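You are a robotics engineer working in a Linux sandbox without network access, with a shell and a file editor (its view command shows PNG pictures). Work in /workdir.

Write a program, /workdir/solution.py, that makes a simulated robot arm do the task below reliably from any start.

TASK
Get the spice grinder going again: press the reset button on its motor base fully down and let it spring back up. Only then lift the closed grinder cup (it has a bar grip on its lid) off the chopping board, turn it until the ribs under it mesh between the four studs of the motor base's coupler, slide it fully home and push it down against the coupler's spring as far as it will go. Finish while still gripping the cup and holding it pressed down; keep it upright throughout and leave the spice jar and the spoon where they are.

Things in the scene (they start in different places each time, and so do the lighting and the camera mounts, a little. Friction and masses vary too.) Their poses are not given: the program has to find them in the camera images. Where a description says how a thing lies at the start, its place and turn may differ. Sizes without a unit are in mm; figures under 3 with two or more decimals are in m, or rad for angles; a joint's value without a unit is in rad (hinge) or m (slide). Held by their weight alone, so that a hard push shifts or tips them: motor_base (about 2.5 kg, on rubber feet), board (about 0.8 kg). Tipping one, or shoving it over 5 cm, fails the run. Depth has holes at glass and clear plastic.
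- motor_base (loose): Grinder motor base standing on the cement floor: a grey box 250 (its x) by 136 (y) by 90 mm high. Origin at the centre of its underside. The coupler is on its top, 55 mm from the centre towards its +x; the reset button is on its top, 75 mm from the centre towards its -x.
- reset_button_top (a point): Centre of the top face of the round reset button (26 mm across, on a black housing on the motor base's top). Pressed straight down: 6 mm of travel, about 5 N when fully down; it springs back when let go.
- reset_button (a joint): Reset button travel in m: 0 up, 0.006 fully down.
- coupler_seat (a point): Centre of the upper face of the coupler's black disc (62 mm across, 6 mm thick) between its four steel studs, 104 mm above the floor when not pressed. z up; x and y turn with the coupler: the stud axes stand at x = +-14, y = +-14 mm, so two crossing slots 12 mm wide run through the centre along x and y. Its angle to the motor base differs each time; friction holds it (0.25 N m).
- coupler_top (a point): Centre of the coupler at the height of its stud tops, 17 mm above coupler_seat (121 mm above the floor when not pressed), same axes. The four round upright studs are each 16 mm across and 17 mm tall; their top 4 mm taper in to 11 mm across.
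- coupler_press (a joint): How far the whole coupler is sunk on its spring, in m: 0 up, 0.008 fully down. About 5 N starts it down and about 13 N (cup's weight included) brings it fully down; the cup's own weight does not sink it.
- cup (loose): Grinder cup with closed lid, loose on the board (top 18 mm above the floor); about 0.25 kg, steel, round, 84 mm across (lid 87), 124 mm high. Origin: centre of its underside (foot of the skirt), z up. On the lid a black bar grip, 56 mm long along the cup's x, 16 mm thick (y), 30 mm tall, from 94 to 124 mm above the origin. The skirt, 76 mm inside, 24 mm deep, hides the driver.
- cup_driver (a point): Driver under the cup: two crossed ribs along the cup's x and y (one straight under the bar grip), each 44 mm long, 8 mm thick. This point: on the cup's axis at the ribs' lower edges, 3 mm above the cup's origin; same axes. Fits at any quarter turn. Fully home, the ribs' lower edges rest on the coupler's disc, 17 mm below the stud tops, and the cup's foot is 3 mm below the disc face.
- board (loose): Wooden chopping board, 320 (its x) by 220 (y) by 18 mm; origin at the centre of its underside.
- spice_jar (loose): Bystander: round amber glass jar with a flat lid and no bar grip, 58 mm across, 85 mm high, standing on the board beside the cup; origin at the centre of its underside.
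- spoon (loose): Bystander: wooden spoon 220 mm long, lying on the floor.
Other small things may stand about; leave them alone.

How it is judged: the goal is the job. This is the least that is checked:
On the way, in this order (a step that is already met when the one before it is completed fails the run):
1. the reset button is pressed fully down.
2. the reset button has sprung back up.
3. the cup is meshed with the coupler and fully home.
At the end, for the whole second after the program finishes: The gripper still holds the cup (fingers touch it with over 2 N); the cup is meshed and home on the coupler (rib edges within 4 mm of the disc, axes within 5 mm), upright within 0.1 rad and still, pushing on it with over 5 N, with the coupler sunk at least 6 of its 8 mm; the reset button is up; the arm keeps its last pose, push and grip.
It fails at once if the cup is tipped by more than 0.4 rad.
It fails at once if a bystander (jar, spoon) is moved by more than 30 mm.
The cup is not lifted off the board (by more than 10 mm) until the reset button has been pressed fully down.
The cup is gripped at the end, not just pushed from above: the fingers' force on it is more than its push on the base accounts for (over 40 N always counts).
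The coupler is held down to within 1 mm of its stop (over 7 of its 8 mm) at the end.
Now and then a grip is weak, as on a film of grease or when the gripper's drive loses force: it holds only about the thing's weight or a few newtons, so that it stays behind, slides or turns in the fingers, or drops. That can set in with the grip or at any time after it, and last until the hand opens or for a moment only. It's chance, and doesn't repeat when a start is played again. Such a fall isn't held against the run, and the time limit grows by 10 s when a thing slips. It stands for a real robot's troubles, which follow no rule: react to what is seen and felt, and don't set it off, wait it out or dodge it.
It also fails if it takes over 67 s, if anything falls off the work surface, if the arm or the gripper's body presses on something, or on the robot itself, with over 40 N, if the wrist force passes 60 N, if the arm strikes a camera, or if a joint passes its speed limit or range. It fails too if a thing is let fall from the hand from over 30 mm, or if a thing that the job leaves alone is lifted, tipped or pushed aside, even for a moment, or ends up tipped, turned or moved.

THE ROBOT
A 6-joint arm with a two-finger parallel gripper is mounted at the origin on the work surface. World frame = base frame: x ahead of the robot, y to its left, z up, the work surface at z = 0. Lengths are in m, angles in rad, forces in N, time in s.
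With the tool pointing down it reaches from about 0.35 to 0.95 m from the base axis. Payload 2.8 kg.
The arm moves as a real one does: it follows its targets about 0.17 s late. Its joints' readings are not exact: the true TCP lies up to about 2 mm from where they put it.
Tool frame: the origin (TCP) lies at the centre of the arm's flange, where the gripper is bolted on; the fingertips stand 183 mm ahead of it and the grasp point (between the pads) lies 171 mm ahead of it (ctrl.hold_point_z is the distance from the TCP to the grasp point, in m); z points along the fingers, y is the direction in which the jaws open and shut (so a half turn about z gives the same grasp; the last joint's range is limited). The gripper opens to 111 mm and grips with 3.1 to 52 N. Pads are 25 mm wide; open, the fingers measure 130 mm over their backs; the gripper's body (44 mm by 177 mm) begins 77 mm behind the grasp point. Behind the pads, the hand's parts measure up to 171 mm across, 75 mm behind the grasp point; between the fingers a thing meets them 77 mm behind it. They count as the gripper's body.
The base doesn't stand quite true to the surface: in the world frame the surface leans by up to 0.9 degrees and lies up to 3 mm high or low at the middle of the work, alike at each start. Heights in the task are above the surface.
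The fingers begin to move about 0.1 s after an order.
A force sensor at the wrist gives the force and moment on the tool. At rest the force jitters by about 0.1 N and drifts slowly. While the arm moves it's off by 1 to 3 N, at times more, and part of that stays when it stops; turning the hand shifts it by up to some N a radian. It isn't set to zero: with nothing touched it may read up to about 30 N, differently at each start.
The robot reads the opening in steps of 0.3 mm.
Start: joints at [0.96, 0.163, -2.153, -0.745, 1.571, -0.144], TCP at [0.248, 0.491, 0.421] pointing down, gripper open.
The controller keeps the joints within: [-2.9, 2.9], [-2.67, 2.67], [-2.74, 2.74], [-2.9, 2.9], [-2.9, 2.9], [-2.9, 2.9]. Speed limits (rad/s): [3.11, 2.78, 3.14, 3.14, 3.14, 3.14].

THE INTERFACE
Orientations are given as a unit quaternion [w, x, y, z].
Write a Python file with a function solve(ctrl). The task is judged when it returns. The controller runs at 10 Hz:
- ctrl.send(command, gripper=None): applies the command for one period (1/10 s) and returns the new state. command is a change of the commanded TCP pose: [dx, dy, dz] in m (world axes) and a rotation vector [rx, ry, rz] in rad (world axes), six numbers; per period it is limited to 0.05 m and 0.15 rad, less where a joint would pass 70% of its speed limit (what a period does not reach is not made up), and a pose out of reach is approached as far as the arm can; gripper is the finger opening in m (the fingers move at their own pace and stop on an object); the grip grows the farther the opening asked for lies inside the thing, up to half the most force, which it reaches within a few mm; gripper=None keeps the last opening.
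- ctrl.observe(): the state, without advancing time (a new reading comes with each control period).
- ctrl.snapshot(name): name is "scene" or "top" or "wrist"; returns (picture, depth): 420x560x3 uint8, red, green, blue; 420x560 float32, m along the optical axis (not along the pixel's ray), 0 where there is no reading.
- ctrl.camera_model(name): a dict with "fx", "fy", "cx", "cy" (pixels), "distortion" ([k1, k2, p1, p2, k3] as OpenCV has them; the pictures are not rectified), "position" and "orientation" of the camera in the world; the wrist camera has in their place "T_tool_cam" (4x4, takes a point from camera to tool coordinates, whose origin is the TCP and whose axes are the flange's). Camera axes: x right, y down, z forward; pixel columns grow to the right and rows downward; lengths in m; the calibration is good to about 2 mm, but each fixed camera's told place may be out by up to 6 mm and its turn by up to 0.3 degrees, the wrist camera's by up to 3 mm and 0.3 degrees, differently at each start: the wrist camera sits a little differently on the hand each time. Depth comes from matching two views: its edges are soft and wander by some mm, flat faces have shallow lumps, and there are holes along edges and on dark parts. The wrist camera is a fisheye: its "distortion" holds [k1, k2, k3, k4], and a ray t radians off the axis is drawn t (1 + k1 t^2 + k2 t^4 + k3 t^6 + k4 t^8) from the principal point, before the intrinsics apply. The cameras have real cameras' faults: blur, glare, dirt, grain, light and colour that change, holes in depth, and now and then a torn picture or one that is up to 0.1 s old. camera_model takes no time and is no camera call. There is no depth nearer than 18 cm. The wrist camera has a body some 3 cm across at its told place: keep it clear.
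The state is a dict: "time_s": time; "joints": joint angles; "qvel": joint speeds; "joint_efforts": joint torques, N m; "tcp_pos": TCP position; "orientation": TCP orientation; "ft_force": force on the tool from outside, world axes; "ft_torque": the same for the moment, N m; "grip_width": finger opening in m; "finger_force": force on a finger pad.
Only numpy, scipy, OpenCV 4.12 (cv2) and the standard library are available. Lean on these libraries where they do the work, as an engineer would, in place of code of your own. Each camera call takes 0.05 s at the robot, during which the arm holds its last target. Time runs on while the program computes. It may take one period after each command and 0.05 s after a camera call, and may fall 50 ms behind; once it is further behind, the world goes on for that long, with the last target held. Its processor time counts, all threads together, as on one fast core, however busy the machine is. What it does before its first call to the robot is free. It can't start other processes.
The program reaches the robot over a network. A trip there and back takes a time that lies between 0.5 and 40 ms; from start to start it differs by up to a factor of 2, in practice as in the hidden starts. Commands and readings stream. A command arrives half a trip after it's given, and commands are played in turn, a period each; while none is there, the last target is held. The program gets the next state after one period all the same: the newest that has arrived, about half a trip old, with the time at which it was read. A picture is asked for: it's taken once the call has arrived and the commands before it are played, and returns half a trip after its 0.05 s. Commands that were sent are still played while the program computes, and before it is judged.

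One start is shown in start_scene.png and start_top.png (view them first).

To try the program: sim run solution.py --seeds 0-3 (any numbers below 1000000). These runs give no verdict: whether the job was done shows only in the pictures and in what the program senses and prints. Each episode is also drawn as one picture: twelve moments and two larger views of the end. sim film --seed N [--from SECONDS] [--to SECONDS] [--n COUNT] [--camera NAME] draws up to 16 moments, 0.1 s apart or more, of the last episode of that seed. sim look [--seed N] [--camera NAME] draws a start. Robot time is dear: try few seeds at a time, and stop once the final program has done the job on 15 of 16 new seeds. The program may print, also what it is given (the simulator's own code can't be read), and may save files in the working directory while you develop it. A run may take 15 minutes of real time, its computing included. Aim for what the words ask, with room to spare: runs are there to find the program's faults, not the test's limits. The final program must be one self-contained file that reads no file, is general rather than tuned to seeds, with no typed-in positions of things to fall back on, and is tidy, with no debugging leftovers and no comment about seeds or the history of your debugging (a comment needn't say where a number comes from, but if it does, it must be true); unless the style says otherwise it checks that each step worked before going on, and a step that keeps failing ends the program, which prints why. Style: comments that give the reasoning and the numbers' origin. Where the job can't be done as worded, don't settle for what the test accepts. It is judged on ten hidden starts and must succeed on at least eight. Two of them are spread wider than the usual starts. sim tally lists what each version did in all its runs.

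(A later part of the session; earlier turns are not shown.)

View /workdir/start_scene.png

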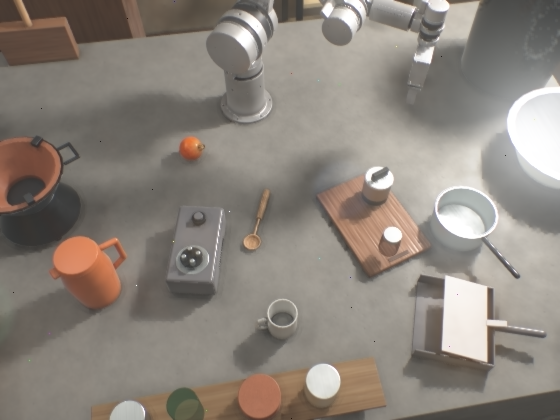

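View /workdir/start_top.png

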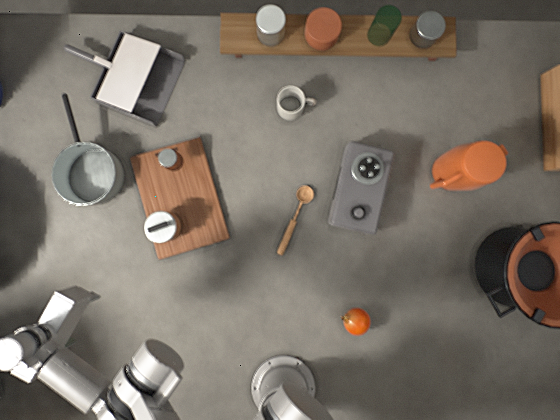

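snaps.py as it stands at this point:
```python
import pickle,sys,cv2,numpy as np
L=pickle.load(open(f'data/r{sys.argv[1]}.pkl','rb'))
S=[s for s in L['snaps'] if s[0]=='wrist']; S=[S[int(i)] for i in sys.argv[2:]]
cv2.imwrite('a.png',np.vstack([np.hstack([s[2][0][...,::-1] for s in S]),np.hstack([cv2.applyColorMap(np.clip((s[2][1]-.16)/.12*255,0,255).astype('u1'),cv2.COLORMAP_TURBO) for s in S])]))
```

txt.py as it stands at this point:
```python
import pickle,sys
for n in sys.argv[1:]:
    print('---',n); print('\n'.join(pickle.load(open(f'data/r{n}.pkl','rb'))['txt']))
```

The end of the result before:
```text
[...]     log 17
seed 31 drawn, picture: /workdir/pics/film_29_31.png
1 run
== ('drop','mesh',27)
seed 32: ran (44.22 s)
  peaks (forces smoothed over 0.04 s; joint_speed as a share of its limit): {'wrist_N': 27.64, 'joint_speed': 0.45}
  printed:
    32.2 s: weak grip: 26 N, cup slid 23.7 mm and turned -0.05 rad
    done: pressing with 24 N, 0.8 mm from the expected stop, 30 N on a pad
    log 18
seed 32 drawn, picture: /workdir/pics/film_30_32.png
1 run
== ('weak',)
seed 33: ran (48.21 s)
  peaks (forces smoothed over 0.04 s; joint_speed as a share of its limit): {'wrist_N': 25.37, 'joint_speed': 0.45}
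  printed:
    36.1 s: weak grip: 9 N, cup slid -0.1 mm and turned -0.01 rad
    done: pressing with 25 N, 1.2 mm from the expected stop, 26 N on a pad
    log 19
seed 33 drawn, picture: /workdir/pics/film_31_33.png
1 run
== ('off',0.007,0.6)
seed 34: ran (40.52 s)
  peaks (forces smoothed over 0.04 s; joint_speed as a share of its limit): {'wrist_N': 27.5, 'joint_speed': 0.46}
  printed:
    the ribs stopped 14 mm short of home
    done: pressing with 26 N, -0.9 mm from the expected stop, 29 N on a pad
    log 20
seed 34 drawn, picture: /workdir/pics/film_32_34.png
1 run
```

```bash
cd /workdir; sim film --seed 31 --from 26.4 --to 28 --n 12 --camera scene; python3 snaps.py 17 -2 -1; python3 txt.py 18 19 20
```

View /workdir/pics/film_29_31.png

```text
picture: /workdir/pics/part_0_31.png
--- 18
4.3 measure_coupler (array([ 566.2, -192.4,  121.9]), 0.887)
8.7 measure_coupler (array([ 567.9, -195. ,  121.3]), 0.882)
8.7 calibrate_on_coupler [-1.   1.2 -0. ]
10.2 measure_button (array([ 438.4, -175.2,  110.8]), 0.021)
16.8 measure_button (array([ 438.4, -175.4,  110.9]), 0.021)
18.9 measure_cup (array([596.1, 193.4, 112.8]), 2.418)
23.4 measure_held_cup [181.   -1.    1.1]
23.4 take_cup -1.3
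24.8 measure_held_cup [180.9  -0.6   7.4]
28.0 measure_held_cup [181.1  -1.1  -0.2]
29.9 measure_held_cup [204.7  -3.8 -20.6]
31.4 measure_held_cup [204.7  -6.4 -47.8]
35.9 measure_cup (array([ 566.7, -193.3,  195.1]), 2.456)
40.6 measure_held_cup [181.4  -0.4   7.6]
40.6 take_cup -3.1
42.8 measure_held_cup [181.3  -1.8  -9.7]
--- 19
4.4 measure_coupler (array([ 569.8, -335.6,  120.2]), 0.614)
8.6 measure_coupler (array([ 572.1, -328.9,  120.7]), 0.623)
8.6 calibrate_on_coupler [-3.4  0.7  0. ]
10.1 measure_button (array([ 444., -307.,  110.]), 0.021)
16.5 measure_button (array([ 443.8, -306.9,  110.1]), 0.021)
19.8 measure_cup (array([550.9, 281.7, 112.3]), -2.36)
24.3 measure_held_cup [182.4  -0.8   4. ]
24.3 take_cup -0.9
25.6 measure_held_cup [182.4  -1.1   0.9]
29.8 measure_held_cup [182.4  -0.7   8.2]
33.3 measure_held_cup [182.4  -0.9   1.9]
35.3 measure_held_cup [182.3  -1.5  -6.9]
39.9 measure_cup (array([ 569.5, -331.7,  194.1]), -2.508)
44.5 measure_held_cup [183.1  -0.9   3.6]
44.5 take_cup -2.7
46.8 measure_held_cup [182.6  -1.6  -7.6]
--- 20
3.1 measure_coupler (array([463.6, 332.7, 121.3]), 1.103)
7.3 measure_coupler (array([461.8, 328.7, 121.9]), 1.128)
7.3 calibrate_on_coupler [1.1 1.9 0. ]
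9.1 measure_button (array([333.8, 315.1, 111.5]), 0.022)
15.4 measure_button (array([333.5, 315.3, 111.4]), 0.021)
18.5 measure_cup (array([ 491.7, -211.6,  110.8]), 3.108)
22.9 measure_held_cup [182.2  -1.3  -2.5]
22.9 take_cup -0.9
24.1 measure_held_cup [182.1  -1.1   1.1]
28.0 measure_held_cup [182.2  -1.2  -2.5]
30.1 measure_held_cup [182.1  -1.3  -3.1]
32.1 measure_coupler (array([462.4, 331. , 121.8]), 1.112)
33.8 measure_held_cup [182.2  -1.3  -6. ]
37.2 measure_held_cup [182.1  -1.    2.7]
39.1 measure_held_cup [182.   -2.1  -6.9]
```

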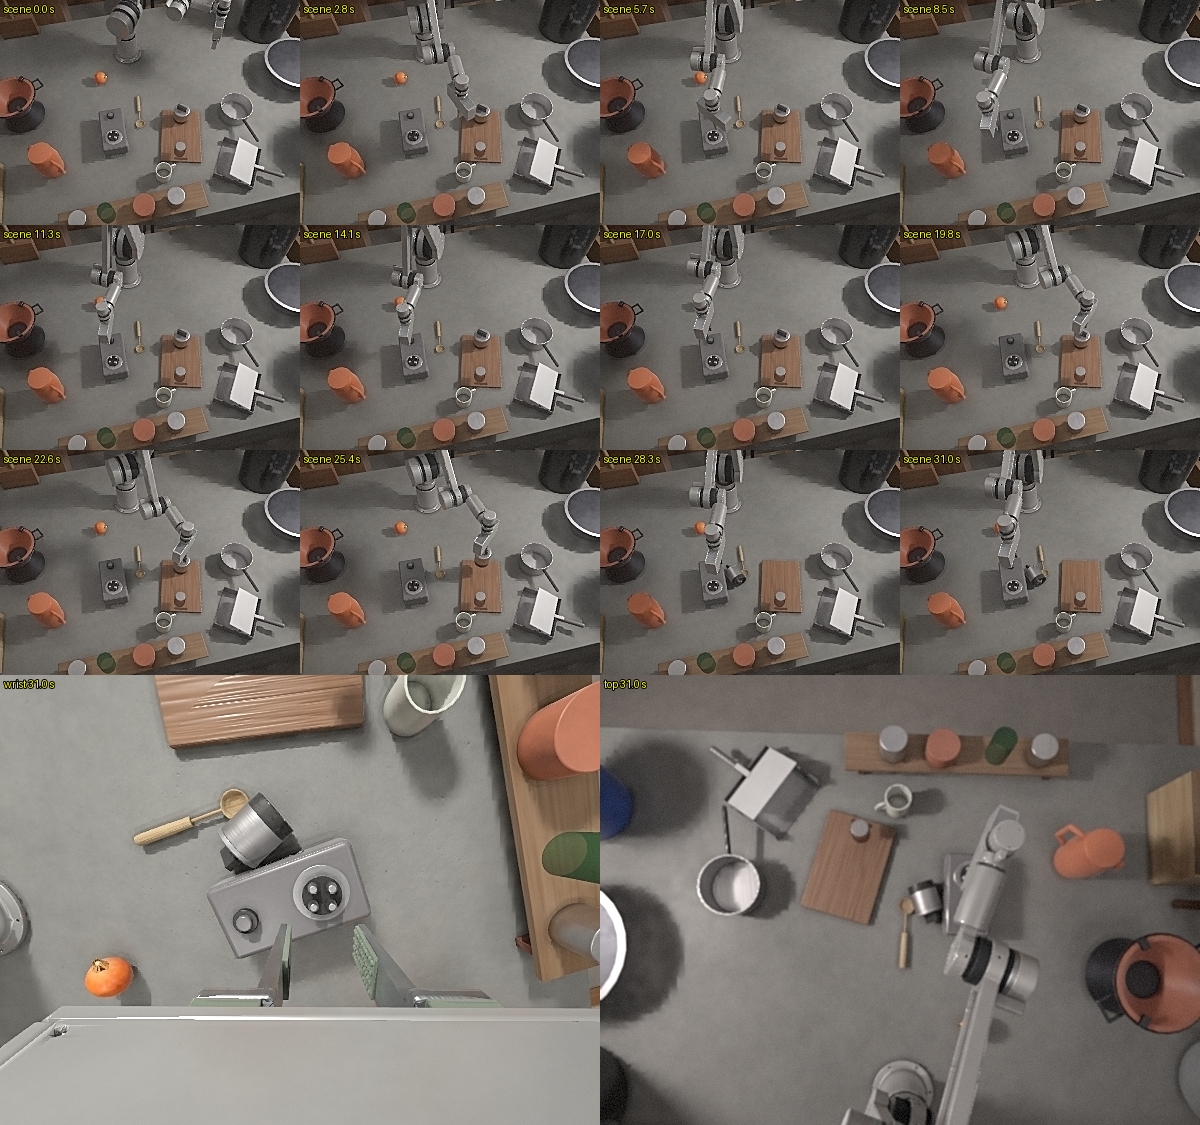

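```bash
cd /workdir; cat p_vision.py > probe3.py; cat >> probe3.py <<'E'
def solve(ctrl):
    o=[]
    for n in ('top','scene'):
        P=survey(ctrl,n); o.append((find_base(P),find_cup(P)))
    (b,c),(b2,c2)=o
    f=lambda p:'(%.2f %.2f)'%(np.hypot(*p[:2]),azimuth(p))
    print('RES',b and f(b[0])+f(b[1]),c and f(c[0]),'diff',b and b2 and round(np.linalg.norm(b[0]-b2[0])*1000),c and c2 and round(np.linalg.norm(c[0]-c2[0])*1000))
E
sim run probe3.py --seeds 100-123 | grep -E '^seed.*ran|RES' | paste - - | awk '{$3="";$4="";$5=""; print}' | sed 's/s of it while the program computed)//'; cat solution.py
```

```text
seed 100:    RES (0.64 0.48)(0.52 0.57) (0.61 -0.49) diff 14 15
seed 101:    RES (0.70 -0.39)(0.59 -0.49) (0.47 0.25) diff 5 2
seed 102:    RES (0.71 0.27)(0.60 0.35) (0.46 -0.47) diff 5 9
seed 103:    RES (0.71 -0.38)(0.61 -0.51) (0.55 0.69) diff 18 16
seed 104:    RES (0.69 0.32)(0.59 0.45) (0.52 -0.42) diff 10 11
seed 105:    RES (0.73 0.40)(0.61 0.48) (0.61 -0.64) diff 17 14
seed 106:    RES (0.66 -0.40)(0.55 -0.49) (0.61 0.50) diff 2 3
seed 107:    RES (0.70 0.34)(0.57 0.36) (0.53 -0.51) diff 7 9
seed 108:    RES (0.63 0.20)(0.51 0.29) (0.65 -0.64) diff 5 9
seed 109:    RES (0.71 -0.26)(0.58 -0.28) (0.68 0.15) diff 17 18
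seed 110:    RES (0.67 -0.15)(0.55 -0.19) (0.60 0.54) diff 12 16
seed 111:    RES (0.58 0.47)(0.46 0.57) (0.60 -0.39) diff 3 7
seed 112:    RES (0.66 0.31)(0.57 0.46) (0.50 -0.37) diff 12 12
seed 113:    RES (0.58 0.36)(0.45 0.44) (0.57 -0.30) diff 9 12
seed 114:    RES (0.61 -0.27)(0.50 -0.38) (0.43 0.50) diff 13 None
seed 115:    RES (0.68 -0.25)(0.57 -0.36) (0.50 0.31) diff 14 7
seed 116:    RES (0.70 0.43)(0.57 0.45) (0.71 -0.37) diff 5 8
seed 117:    RES (0.64 0.38)(0.53 0.49) (0.59 -0.38) diff 6 10
seed 118:    RES (0.71 -0.51)(0.59 -0.58) (0.50 0.47) diff 5 5
seed 119:    RES (0.66 0.21)(0.55 0.33) (0.45 -0.37) diff 12 13
seed 120:    RES (0.68 0.27)(0.55 0.30) (0.59 -0.32) diff 4 4
seed 121:    RES (0.60 0.56)(0.49 0.68) (0.65 -0.38) diff 17 10
seed 122:    RES (0.71 0.41)(0.61 0.54) (0.52 -0.40) diff 9 5
seed 123:    RES (0.57 -0.48)(0.45 -0.55) (0.48 0.39) diff 6 1
"""Reset the spice grinder, then seat its cup on the coupler and hold it pressed down.

A fixed camera finds the things roughly and the wrist camera measures each from straight above.
Every contact is made by feel. The ribs have 2 mm of play a side in the slots (4.5 mm with the
studs' taper), less than the camera errors add up to, so two of them are measured away: the wrist
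camera's sideways error by viewing the coupler from opposite sides, and its height error by
touching the lid. Units are m, rad, N; "measured" means seen in trial runs.
"""
from typing import NamedTuple

import cv2
import numpy as np
from scipy.ndimage import map_coordinates
from scipy.spatial.transform import Rotation

# ---- Sizes from the task description (m) ----
BASE_SIZE = (0.250, 0.136)
BASE_HEIGHT = 0.090
COUPLER_X, BUTTON_X = 0.055, -0.075     # along the base, from its centre
BUTTON_RADIUS, BUTTON_TRAVEL = 0.013, 0.006
STUD_TOP, STUD_HEIGHT = 0.121, 0.017
STUD_CIRCLE = 0.014 * np.sqrt(2)        # stud axes at (+-14, +-14) mm
COUPLER_TRAVEL = 0.008
BOARD_HEIGHT = 0.018
CUP_RADIUS = 0.042
LID_HEIGHT = 0.094                      # above the cup's foot
LID_TO_RIBS = LID_HEIGHT - 0.003
BAR_HEIGHT, BAR_THICKNESS = 0.030, 0.016
FINGERTIP = 0.183                       # ahead of the flange
BUTTON_RISE = 0.022                     # over the base's top; measured in wrist depth

UP = np.array([0.0, 0.0, 1.0])


class Failure(Exception):
    """A step did not work and cannot usefully be tried again."""


class Slip(Exception):
    """The cup is not held as it should be; a fresh grip may mend it."""


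def rotation(wxyz):
    return Rotation.from_quat(np.roll(wxyz, -1))


def heading(angle):
    return np.array([np.cos(angle), np.sin(angle)])


def azimuth(point):
    return np.arctan2(point[1], point[0])


def nearest_turn(angle, period, near):
    """The angle + k * period that lies closest to `near`."""
    return near + (angle - near + period / 2) % period - period / 2


def camera_matrix(model):
    return np.array([[model["fx"], 0, model["cx"]], [0, model["fy"], model["cy"]], [0, 0, 1]])


def back_project(depth, model, fisheye, stride=1):
    """Camera-frame points of the pixels that have a depth reading."""
    rows, cols = np.nonzero(depth[::stride, ::stride] > 0)
    rows, cols = rows * stride, cols * stride
    undistort = cv2.fisheye.undistortPoints if fisheye else cv2.undistortPoints
    pixels = np.c_[cols, rows].astype(float)[:, None]
    rays = undistort(pixels, camera_matrix(model), np.asarray(model["distortion"], float))[:, 0]
    return np.c_[rays, np.ones(len(rays))] * depth[rows, cols][:, None]


def within(points, centre, radius):
    return points[np.linalg.norm(points[:, :2] - centre[:2], axis=1) < radius]


def long_axis(xy):
    """Direction (mod pi) of an elongated patch, and its length and width were it a rectangle."""
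    spread, axes = np.linalg.eigh(np.cov(xy.T))
    return azimuth(axes[:, 1]), *np.sqrt(12 * np.abs(spread[::-1]))


def blobs(points, cell):
    """Split points into the patches they form from above, dropping specks and thin walls."""
    if len(points) == 0:
        return []
    index = ((points[:, :2] - points[:, :2].min(0)) / cell).astype(int) + 4
    mask = np.zeros(index.max(0) + 5, np.uint8)
    mask[tuple(index.T)] = 1
    mask = cv2.morphologyEx(mask, cv2.MORPH_CLOSE, np.ones((3, 3)))
    mask = cv2.morphologyEx(mask, cv2.MORPH_OPEN, np.ones((5, 5)))
    count, labels = cv2.connectedComponents(mask)
    label = labels[tuple(index.T)]
    return [points[label == i] for i in range(1, count) if np.sum(label == i) > 30]


def outline(points):
    """Centre, length, width and direction of the smallest rectangle round the points."""
    centre, (a, b), degrees = cv2.minAreaRect((points[:, :2] * 1000).astype(np.float32))
    angle = np.radians(degrees if a >= b else degrees + 90)
    return np.array(centre) / 1000, max(a, b) / 1000, min(a, b) / 1000, angle


# ---- Coarse search in a fixed camera (3 mm a pixel; good to about 1 cm) ----

def survey(ctrl, name):
    """Points within the arm's reach as (x, y, height above the fitted floor)."""
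    model = ctrl.camera_model(name)
    points = back_project(ctrl.snapshot(name)[1], model, fisheye=False)
    points = rotation(model["orientation"]).apply(points) + model["position"]
    reach = np.linalg.norm(points[:, :2], axis=1)
    points = points[(reach > 0.2) & (reach < 1.0) & (points[:, 0] > 0)]
    sample = points[::7]
    design = np.c_[sample[:, :2], np.ones(len(sample))]
    plane = np.zeros(3)
    for band in (0.04, 0.015, 0.01, 0.007, 0.005):
        floor = np.abs(design @ plane - sample[:, 2]) < band
        plane = np.linalg.lstsq(design[floor], sample[floor, 2], rcond=None)[0]
    points[:, 2] -= points[:, :2] @ plane[:2] + plane[2]
    return points


def find_base(points):
    """Rough coupler and button tops, or None. The base is the one flat 250 x 136 patch at 90 mm."""
    for patch in blobs(points[np.abs(points[:, 2] - BASE_HEIGHT - 0.012) < 0.027], 0.004):
        centre, length, width, angle = outline(patch)
        top = np.median(patch[:, 2])
        if np.abs(np.subtract((length, width), BASE_SIZE)).max() > 0.025 or abs(top - BASE_HEIGHT) > 0.01:
            continue
        # The coupler's end stands higher on average (about 17 mm against the button's 5).
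        axis = max((heading(angle), -heading(angle)),
                   key=lambda a: np.sum(within(patch, centre + COUPLER_X * a, 0.03)[:, 2] - top))
        return (np.r_[centre + COUPLER_X * axis, STUD_TOP],
                np.r_[centre + BUTTON_X * axis, BASE_HEIGHT + BUTTON_RISE])
    return None


def find_cup(points, supports=(BOARD_HEIGHT,)):
    """Rough lid centre and bar direction of a cup standing at one of these heights, or None."""
    for support in supports:
        over_lid = points[:, 2] - support - LID_HEIGHT
        for patch in blobs(points[(over_lid > -0.014) & (over_lid < BAR_HEIGHT + 0.015)], 0.004):
            centre, length, width, _ = outline(patch)
            lid = np.median(patch[:, 2])
            bar = within(patch[patch[:, 2] > lid + BAR_HEIGHT / 2], centre, 0.035)
            if width < 0.065 or length > 0.11 or len(bar) < 25:     # the jar: 58 mm and no bar
                continue
            angle, bar_length, bar_width = long_axis(bar[:, :2])
            if bar_length > 1.8 * bar_width:
                return np.r_[centre, lid], angle
    return None


def locate(ctrl, find, what):
    """Ask the fixed cameras in turn: one may be blocked by the arm or give a torn picture."""
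    for name in ("top", "scene") * 2:
        found = find(survey(ctrl, name))
        if found is not None:
            return found
    raise Failure(f"cannot find {what}")


# ---- Fine measurement in the wrist camera ----

class WristView:
    """One wrist picture, taken at rest, with its depth as world points."""

    def __init__(self, picture, depth, model, state, offset):
        self.model = model
        self.tool = rotation(state["orientation"])
        self.flange = state["tcp_pos"]
        mount = np.asarray(model["T_tool_cam"])
        self.axes = self.tool.as_matrix() @ mount[:3, :3]
        self.origin = self.flange + self.tool.apply(mount[:3, 3] + offset)
        self.points = back_project(depth, model, fisheye=True, stride=2) @ self.axes.T + self.origin
        self.grey = cv2.GaussianBlur(picture.mean(axis=2).astype(np.float32), (0, 0), 0.8)

    def brightness(self, points):
        local = ((points - self.origin) @ self.axes).reshape(-1, 1, 3)
        pixels = cv2.fisheye.projectPoints(local, np.zeros(3), np.zeros(3), camera_matrix(self.model),
                                           np.asarray(self.model["distortion"], float))[0][:, 0]
        return map_coordinates(self.grey, pixels.T[::-1], order=1, mode="nearest").reshape(points.shape[:-1])

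    def fit_circle(self, centre, radius):
        """Centre of the bright level disc on a dark ground that lies within 5 mm of `centre`.

        Depth edges wander by some mm, so depth only says where to look and the picture gives the
        place. The square root keeps a short glint from outvoting the rest of the rim.
        """
        spokes = np.c_[heading(np.linspace(0, 2 * np.pi, 48, endpoint=False)).T, np.zeros(48)]
        for span, count in ((0.005, 11), (0.001, 7)):
            steps = np.linspace(-span, span, count)
            trials = centre + np.stack(np.meshgrid(steps, steps, [0.0]), -1).reshape(-1, 1, 3)
            edge = (self.brightness(trials + (radius - 0.001) * spokes)
                    - self.brightness(trials + (radius + 0.001) * spokes))
            votes = np.sqrt(np.abs(edge)) * np.sign(edge)
            centre = trials[np.argmax(votes.sum(axis=1)), 0]
        return centre


def base_top(view, near):
    """Height of the base's top, from the ring round the coupler or the button."""
    ring = within(view.points, near, 0.06)
    ring = ring[np.abs(ring[:, 2] - BASE_HEIGHT) < 0.012]
    return np.median(ring[:, 2]) if len(ring) > 300 else None


def measure_coupler(view, near):
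    """Centre of the stud tops and the slots' direction (mod a quarter turn), or None."""
    top = base_top(view, near)
    if top is None:
        return None
    height = top + STUD_TOP - BASE_HEIGHT
    raised = within(view.points, near, 0.05)
    disc = raised[np.abs(raised[:, 2] - height + STUD_HEIGHT / 2) < STUD_HEIGHT / 2 + 0.004]
    studs = disc[disc[:, 2] > height - 0.007]
    if len(studs) < 60:
        return None
    centre = outline(max(blobs(disc, 0.002), key=len, default=disc))[0]
    diagonal = np.angle(np.sum(np.exp(4j * azimuth((studs[:, :2] - centre).T)))) / 4
    arms = np.exp(1j * np.pi / 2 * np.arange(4))
    # A stud's bright top and taper end about 6.5 mm from its axis (11 to 16 mm across).
    guesses = centre + STUD_CIRCLE * heading(diagonal + np.angle(arms)).T
    found = np.array([complex(*view.fit_circle(np.r_[g, height], 0.0065)[:2]) for g in guesses])
    middle, spoke = found.mean(), np.mean(found / arms)
    misfit = np.abs(found - middle - STUD_CIRCLE * arms * spoke / abs(spoke))
    if misfit.max() > 0.0015:           # not the known square: a torn picture or a false edge
        return None
    return np.array([middle.real, middle.imag, height]), np.angle(spoke) + np.pi / 4


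def measure_button(view, near):
    """Centre of the button's top and how far it stands over the base's top, or None."""
    top = base_top(view, near)
    if top is None:
        return None
    raised = within(view.points, near, 0.035)
    # The housing ends 11 mm over the base's top (measured); a pressed button still stands above it.
    cap = raised[np.abs(raised[:, 2] - top - 0.020) < 0.006]
    if len(cap) < 80:
        return None
    guess = np.median(cap, axis=0)
    centre = view.fit_circle(guess, BUTTON_RADIUS)
    if len(within(cap, centre, BUTTON_RADIUS + 0.003)) < 0.8 * len(cap):
        return None
    return centre, centre[2] - top


def measure_cup(view, near):
    """Centre of the lid's top and the bar's direction (mod pi) of an upright cup, or None.

    Depth alone is used: in the picture the lid's bevel shows as two rims 3 mm apart.
    """
    around = within(view.points, near, 0.075)
    around = around[np.abs(around[:, 2] - near[2] - 0.012) < 0.03]
    core = within(around, near, 0.035)
    if len(core) < 300:
        return None
    height = np.percentile(core[:, 2], 30)      # the bar covers under half of the core
    bar = within(around[np.abs(around[:, 2] - height - BAR_HEIGHT) < 0.008], near, 0.055)
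    top = blobs(around[around[:, 2] > height - 0.005], 0.002)
    if len(bar) < 60 or not top:
        return None
    centre, length, width, _ = outline(max(top, key=len))
    angle, bar_length, bar_width = long_axis(bar[:, :2])
    if width < 0.075 or length > 0.10 or bar_length < 2 * bar_width:    # lid 87 mm, bar 56 by 16
        return None
    if np.linalg.norm(centre - bar[:, :2].mean(0)) > 0.005:
        return None
    return np.r_[centre, height], angle


def measure_held_cup(view):
    """The gripped cup in the tool frame: lid's z, axis' x at rib level, and tilt; or None.

    The pads fix the cup in y, so it can only slide in x and z and turn about y. Depth reads just
    the far corners of the lid and a strip of the near wall, which give those three.
    """
    x, y, z = view.tool.inv().apply(view.points - view.flange).T
    radius = np.hypot(x, y)
    # Wall: below where the lid is even with the bar nearly slid out, and above the cup's foot.
    wall = (radius < 0.07) & (x > 0.015) & (np.abs(y) < 0.022) & (np.abs(z - FINGERTIP - 0.052) < 0.022)
    lid = (radius < 0.038) & (x < 0) & (np.abs(y) > 0.02) & (z < FINGERTIP + BAR_HEIGHT + 0.005)
    if wall.sum() < 40:
        return None
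    axis_x = x[wall] - np.sqrt(CUP_RADIUS ** 2 - y[wall] ** 2)
    tilt, rib_x = np.polyfit(z[wall] - FINGERTIP - LID_TO_RIBS, axis_x, 1)
    # A lid too near to have any depth cannot have left the fingertips.
    lid_z = np.median(z[lid] + tilt * x[lid]) if lid.sum() > 10 else FINGERTIP
    return np.array([lid_z, rib_x, tilt])


# ---- Motion ----

TRAVEL_HEIGHT = 0.20    # fingertips 58 mm over the bar on the board, the tallest thing on the way
VIEW_DISTANCE = 0.08    # fingertips over a viewed face: keeps even the bar beyond depth's 18 cm
MIN_REACH = 0.40        # the stated 0.35 m and a margin
OPEN = 0.042            # 13 mm clear of the bar on each side, and both tips still land on the lid
< truncated lines 324-374 >
... bearing, height, now = start + (end - start) * (1 - np.cos(phase)) / 2
            yield np.r_[radius * heading(bearing), height], now

    def move(self, tip, yaw=None, gripper=None, **pace):
        for pose in self.path(tip, yaw, **pace):
            self.step(*pose, gripper)

    def move_to_height(self, height, **options):
        self.move(np.r_[self.tip[:2], height], **options)

    def settle(self):
        """Wait out the arm's lag, so that pictures are sharp and the force sensor is quiet."""
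        for _ in range(2):
            self.hold(3)
            for _ in range(8):
                before = self.actual_tip
                self.hold(1)
                if np.linalg.norm(self.actual_tip - before) < 0.0003:
                    break
            tool = rotation(self.state["orientation"])
            if np.linalg.norm(self.actual_tip - self.tip) < 0.006 and (tool * self.tool.inv()).magnitude() < 0.02:
                return
            # The controller drops what a period cannot reach: take up its pose and go the rest.
            goal = self.tip, self.yaw
            self.adopt_pose(self.yaw)
            self.move(*goal)
        raise Failure(f"the arm cannot reach {np.round(self.tip, 3)}")

    def force_at_rest(self):
        """The sensor's zero. It shifts with every move, so it is taken just before each contact."""
        self.settle()
        first = self.state["ft_force"]
        self.hold(1)
        return (first + self.state["ft_force"]) / 2

    def push(self, zero):
        return self.state["ft_force"][2] - zero[2]

    def descend(self, step, force, lowest, zero, give_way=False):
        """Go down by `step` a period until pushing with `force`; return the (height, push) trace.

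        The arm runs some three steps behind and is 7 to 15 N/mm stiff (measured), so steps of
        0.4 mm overshoot by about 10 N on a hard stop. `give_way` yields to sideways forces, which
        lets the studs guide the cup; the dead band lies above the sensor's noise at this speed.
        """
        trace = []
        while self.push(zero) < force and self.tip[2] > lowest:
            side = (self.state["ft_force"] - zero)[:2]
            slide = np.clip(6e-5 * (side - np.clip(side, -1.5, 1.5)), -3e-4, 3e-4) * give_way
            self.step(self.tip + np.r_[slide, -step])
            trace.append((self.actual_tip[2], self.push(zero)))
        for _ in range(3):
            self.hold(1)
            trace.append((self.actual_tip[2], self.push(zero)))
        return np.array(trace)

    def view(self):
        picture, depth = self.ctrl.snapshot("wrist")
        return WristView(picture, depth, self.camera, self.state, self.camera_offset)

    def move_camera_over(self, point, yaw, height, gripper=None, back=0.0):
        """Put the wrist camera above `point`, or `back` short of it, as far as the reach allows."""
        lens = np.asarray(self.camera["T_tool_cam"])[:3, 3] + [back, 0, 0]
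        place = point[:2] - pointing_down(yaw).apply(lens)[:2]
        place *= max(1.0, MIN_REACH / np.linalg.norm(place))
        self.move(np.r_[place, height], yaw, gripper)
        self.settle()

    def look(self, measure, near, yaw, what, gripper=None):
        """Measure a thing from straight above, where a height error does not shift it sideways."""
        height, back = max(TRAVEL_HEIGHT, near[2] + VIEW_DISTANCE), 0.0
        if self.holding:    # stay high and stand back: the cup's wall is 34 mm from the lens' plumb line
            height, back = self.tip[2], 0.025
        # A second picture cures a torn one; a shifted camera cures glare and dirt on the lens.
        for shift in (0.0, 0.02, 0.04):
            self.move_camera_over(near, yaw, height, gripper, back + shift)
            for _ in range(2):
                found = measure(self.view(), near)
                if found is not None:
                    return found
        raise Failure(f"the wrist camera cannot make out {what}")


# ---- The job ----

CARRY_HEIGHT = STUD_TOP + LID_HEIGHT + 0.025    # fingertips; the cup's foot 25 mm over the studs
FULL_PRESS = 19.0       # the coupler bottoms at about 13 N; the arm's lag adds some 4 N to this


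class Coupler(NamedTuple):
    top: np.ndarray     # centre of the stud tops, as the wrist camera sees it
    slots: float        # their direction, mod a quarter turn

    @property
    def seated_lid(self):
        """Centre of the lid of a cup that is home on the unpressed coupler."""
        return self.top + (LID_TO_RIBS - STUD_HEIGHT) * UP


class Grip(NamedTuple):
    tip: np.ndarray     # where the fingertips met the lid
    yaw: float
    rise: float         # height as felt less height as seen: the wrist camera's height error
    zero: np.ndarray    # the force sensor's reading with the hand empty
    pose: np.ndarray    # the cup in the hand just after closing, from measure_held_cup


def calibrate_on_coupler(arm, near, side):
    """View the coupler from opposite sides, ending on `side` (+1 or -1) of the radial direction.

    The mount's error turns with the hand, so the mean of the two views is the true place and
    half their difference is that error.
    """
    for _ in range(2):
        (first, first_slots), (second, second_slots) = [
            arm.look(measure_coupler, near, azimuth(near) + turn * side * np.pi / 2, "the coupler", SHUT)
            for turn in (-1, 1)]
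        mismatch = nearest_turn(first_slots - second_slots, np.pi / 2, 0.0)
        # 3 mm and 0.3 degrees of mount error part the views by about 10 mm at most.
        if np.linalg.norm(first - second) < 0.013 and abs(mismatch) < 0.08:
            arm.camera_offset = arm.tool.inv().apply((first - second) / 2) * [1, 1, 0]
            return Coupler((first + second) / 2, second_slots + mismatch / 2)
    raise Failure("the two views of the coupler disagree")


def press_reset(arm, near):
    """Press the button to its stop with the shut fingers and see that it comes back up."""
    button, free_rise = arm.look(measure_button, near, arm.yaw, "the reset button", SHUT)
    for _ in range(3):
        arm.move(button + 0.02 * UP)
        arm.move(button + 0.005 * UP)
        zero = arm.force_at_rest()
        # Briskly onto the spring (2 N is about a third of the way down), then slowly to the stop.
        trace = np.vstack([arm.descend(0.0008, 2.0, button[2] - 0.008, zero),
                           arm.descend(0.0004, 8.0, button[2] - BUTTON_TRAVEL - 0.009, zero)])
        # Fully down is a soft stretch and then well over the spring's 5 N; a miss is hard at once.
        soft = trace[(trace[:, 1] > 1.0) & (trace[:, 1] < 7.0), 0]
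        pressed = arm.push(zero) > 8.0 and len(soft) > 0 and np.ptp(soft) > BUTTON_TRAVEL / 2
        arm.move_to_height(button[2] + 0.03)
        button, rise = arm.look(measure_button, button, arm.yaw, "the reset button")
        if pressed and rise > free_rise - BUTTON_TRAVEL / 3:
            return
        print("the reset button did not " + ("spring back" if pressed else "go fully down"))
    raise Failure("the reset button does not work")


def held_cup(arm):
    for _ in range(3):
        pose = measure_held_cup(arm.view())
        if pose is not None:
            return pose
    raise Slip("the cup is not upright in the hand")


def check_grip(arm, grip):
    """Raise Slip unless the grip is firm and the cup still sits as it was taken."""
    sag, _, tilt = held_cup(arm) - grip.pose
    force = arm.state["finger_force"]
    if force < FIRM_GRIP or sag > 0.002 or abs(tilt) > 0.05:
        raise Slip(f"weak grip: {force:.0f} N, cup slid {sag * 1000:.1f} mm and turned {tilt:.2f} rad")


def let_go(arm):
    """Open the fingers just off the lid, as tips that still press on it would drag the cup along.

    Joint friction keeps a push on until the target is some 3 mm above the contact (measured).
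    """
    arm.holding = False
    arm.step(np.r_[arm.tip[:2], arm.actual_tip[2] + 0.005])
    arm.hold(2)
    arm.hold(4, OPEN)


def take_cup(arm, lid, bar):
    """Grip the bar with the fingertips down on the lid.

    That puts the most pad on the bar, and the final push then does not depend on friction.
    """
    yaw = nearest_turn(bar, np.pi, arm.yaw)
    arm.move(lid + (BAR_HEIGHT + 0.012) * UP, yaw, OPEN)
    arm.move(lid + 0.005 * UP)
    for _ in range(3):
        zero = arm.force_at_rest()
        arm.descend(0.0005, 3.0, lid[2] - 0.009, zero)
        if arm.push(zero) < 2.0:
            raise Slip("the lid is not where it was seen")
        touch = arm.actual_tip
        arm.hold(7, SHUT)
        width, force = arm.state["grip_width"], arm.state["finger_force"]
        if abs(width - BAR_THICKNESS) > 0.003:
            raise Slip(f"the fingers closed to {width * 1000:.1f} mm, not on the bar")
        if force > FIRM_GRIP:
            arm.holding = True
            return Grip(touch, yaw, touch[2] - lid[2], zero, held_cup(arm))
        print(f"{arm.state['time_s']:.1f} s: only {force:.0f} N on a pad, gripping again")
        let_go(arm)
    raise Slip("the grip stays weak")


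def put_back(arm, grip):
    """Stand a badly held cup where it was taken, rather than letting it fall."""
    if np.linalg.norm(arm.tip[:2] - grip.tip[:2]) > 0.005:
        arm.move(np.r_[grip.tip[:2], arm.tip[2]], grip.yaw)
        arm.settle()
    pose = measure_held_cup(arm.view())
    sag = BAR_HEIGHT if pose is None else pose[0] - grip.pose[0]
    arm.move_to_height(min(arm.tip[2], grip.tip[2] + sag + 0.008))
    arm.descend(0.0006, 3.0, grip.tip[2] - 0.002, arm.force_at_rest())


def lift(arm, grip):
    """Raise the cup to carrying height, checking the grip first while a fall would be short."""
    try:
        arm.move_to_height(grip.tip[2] + 0.012, speed=0.04)
        arm.settle()
        check_grip(arm, grip)
    except Slip:
        if arm.holding:
            put_back(arm, grip)
        raise
    arm.move_to_height(max(CARRY_HEIGHT, arm.tip[2]))


def look_past_cup(arm, coupler):
    """Measure the coupler afresh with the cup in the hand."""
    return Coupler(*arm.look(measure_coupler, coupler.top, azimuth(coupler.top), "the coupler"))


def mesh(arm, grip, coupler):
    """Turn the ribs to the slots and lower the cup until it is home; return (coupler, force zero).

    A cup that has slid in the fingers on the way is still lowered here, with the slide allowed
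    for, as the coupler is the nearest place to stand it.
    """
    for _ in range(3):
        # Any quarter turn fits: take the least turn that keeps the last joint well within range.
        bearing = azimuth(coupler.top)
        yaw = nearest_turn(coupler.slots, np.pi / 2, np.clip(arm.yaw, bearing - 0.8, bearing + 0.8))
        arm.move(np.r_[coupler.top[:2], arm.tip[2]], yaw)
        arm.settle()
        pose = measure_held_cup(arm.view())
        if pose is None or abs(pose[2] - grip.pose[2]) > 0.12:  # 2 mm of play over the studs' 17 mm
            put_back(arm, grip)
            raise Slip("the cup has turned in the fingers")
        sag, rib_x = pose[0] - grip.pose[0], pose[1]
        home = coupler.seated_lid + grip.rise * UP
        arm.move(home + (STUD_HEIGHT + 0.005 + sag) * UP - rib_x * np.r_[heading(yaw), 0])
        zero = arm.force_at_rest()
        # Whatever the ribs land on rides on the coupler's spring, so this can be brisk.
        # 5 N is more than the cup's weight coming off the hand.
        arm.descend(0.0012, 5.0, home[2] - COUPLER_TRAVEL, zero, give_way=True)
        # On the studs the cup stops 13 to 17 mm high, less the 3 mm or so that the spring gives.
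        lid = arm.actual_tip[2] - (held_cup(arm) - grip.pose)[0]
        if lid < home[2] + 0.004:
            return coupler, zero
        print(f"the ribs stopped {(lid - home[2]) * 1000:.0f} mm short of home")
        arm.move_to_height(CARRY_HEIGHT)
        coupler = look_past_cup(arm, coupler)
    put_back(arm, grip)
    let_go(arm)
    raise Failure("the ribs do not mesh with the studs")


def press_home(arm, grip, coupler, zero):
    """Push the coupler to its stop and confirm the push, the depth and the grip."""
    stop = coupler.seated_lid[2] + grip.rise - COUPLER_TRAVEL
    try:
        for _ in range(3):      # giving way sideways can relax the push, so top it up
            arm.descend(0.0005, FULL_PRESS, stop - 0.012, zero, give_way=True)
            if arm.push(zero) >= FULL_PRESS:
                break
        check_grip(arm, grip)
    except Slip:
        arm.move_to_height(arm.actual_tip[2] + COUPLER_TRAVEL, speed=0.03)     # let the spring up
        raise
    push, error = arm.push(zero), arm.actual_tip[2] - stop
    if push < FULL_PRESS - 2 or abs(error) > 0.004:
        raise Failure(f"the coupler is not at its stop: {push:.0f} N, {error * 1000:.1f} mm off")
    print(f"done: pressing with {push:.0f} N, {error * 1000:.1f} mm from the expected stop, "
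          f"{arm.state['finger_force']:.0f} N on a pad")


def find_cup_again(arm):
    """After a slip the cup stands somewhere under the hand: on the board, floor, base or coupler."""
    def find(points):
        return find_cup(points, (BOARD_HEIGHT, 0.0, BASE_HEIGHT + 0.005, STUD_TOP - 0.008))

    below = arm.actual_tip
    let_go(arm)
    arm.move_to_height(below[2] + BAR_HEIGHT + 0.02)    # straight up until clear of the bar
    arm.move_camera_over(below, arm.yaw, max(TRAVEL_HEIGHT, below[2] + VIEW_DISTANCE))
    return find(within(arm.view().points, below, 0.25)) or locate(arm.ctrl, find, "the cup standing upright")


def fit_cup(arm, lid, bar, coupler):
    """Take the cup from wherever it stands and press it home, starting over after a slip."""
    first_place = lid
    for _ in range(4):
        try:
            lid, bar = arm.look(measure_cup, lid, nearest_turn(bar, np.pi, azimuth(lid)), "the cup", OPEN)
            grip = take_cup(arm, lid, bar)
            zero = grip.zero
            if np.linalg.norm(lid - coupler.seated_lid) > 0.006:    # else a slip has left it meshed
                lift(arm, grip)
                if np.linalg.norm(lid - first_place) > 0.04:    # it fell, perhaps against the base
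                    coupler = look_past_cup(arm, coupler)
                coupler, zero = mesh(arm, grip, coupler)
            press_home(arm, grip, coupler, zero)
            return
        except Slip as slip:
            print(f"{arm.state['time_s']:.1f} s: {slip}")
            lid, bar = find_cup_again(arm)
    raise Failure("the cup keeps slipping")


def solve(ctrl):
    arm = Arm(ctrl)
    try:
        coupler, button = locate(ctrl, find_base, "the motor base")
        lid, bar = locate(ctrl, find_cup, "the cup")
        # End the coupler's views with the hand already turned towards the bar's direction.
        side = np.copysign(1, nearest_turn(bar - azimuth(lid), np.pi, 0.0))
        coupler = calibrate_on_coupler(arm, coupler, side)
        press_reset(arm, button)
        fit_cup(arm, lid, bar, coupler)
    except Failure as failure:
        print(f"stopped: {failure}")
```

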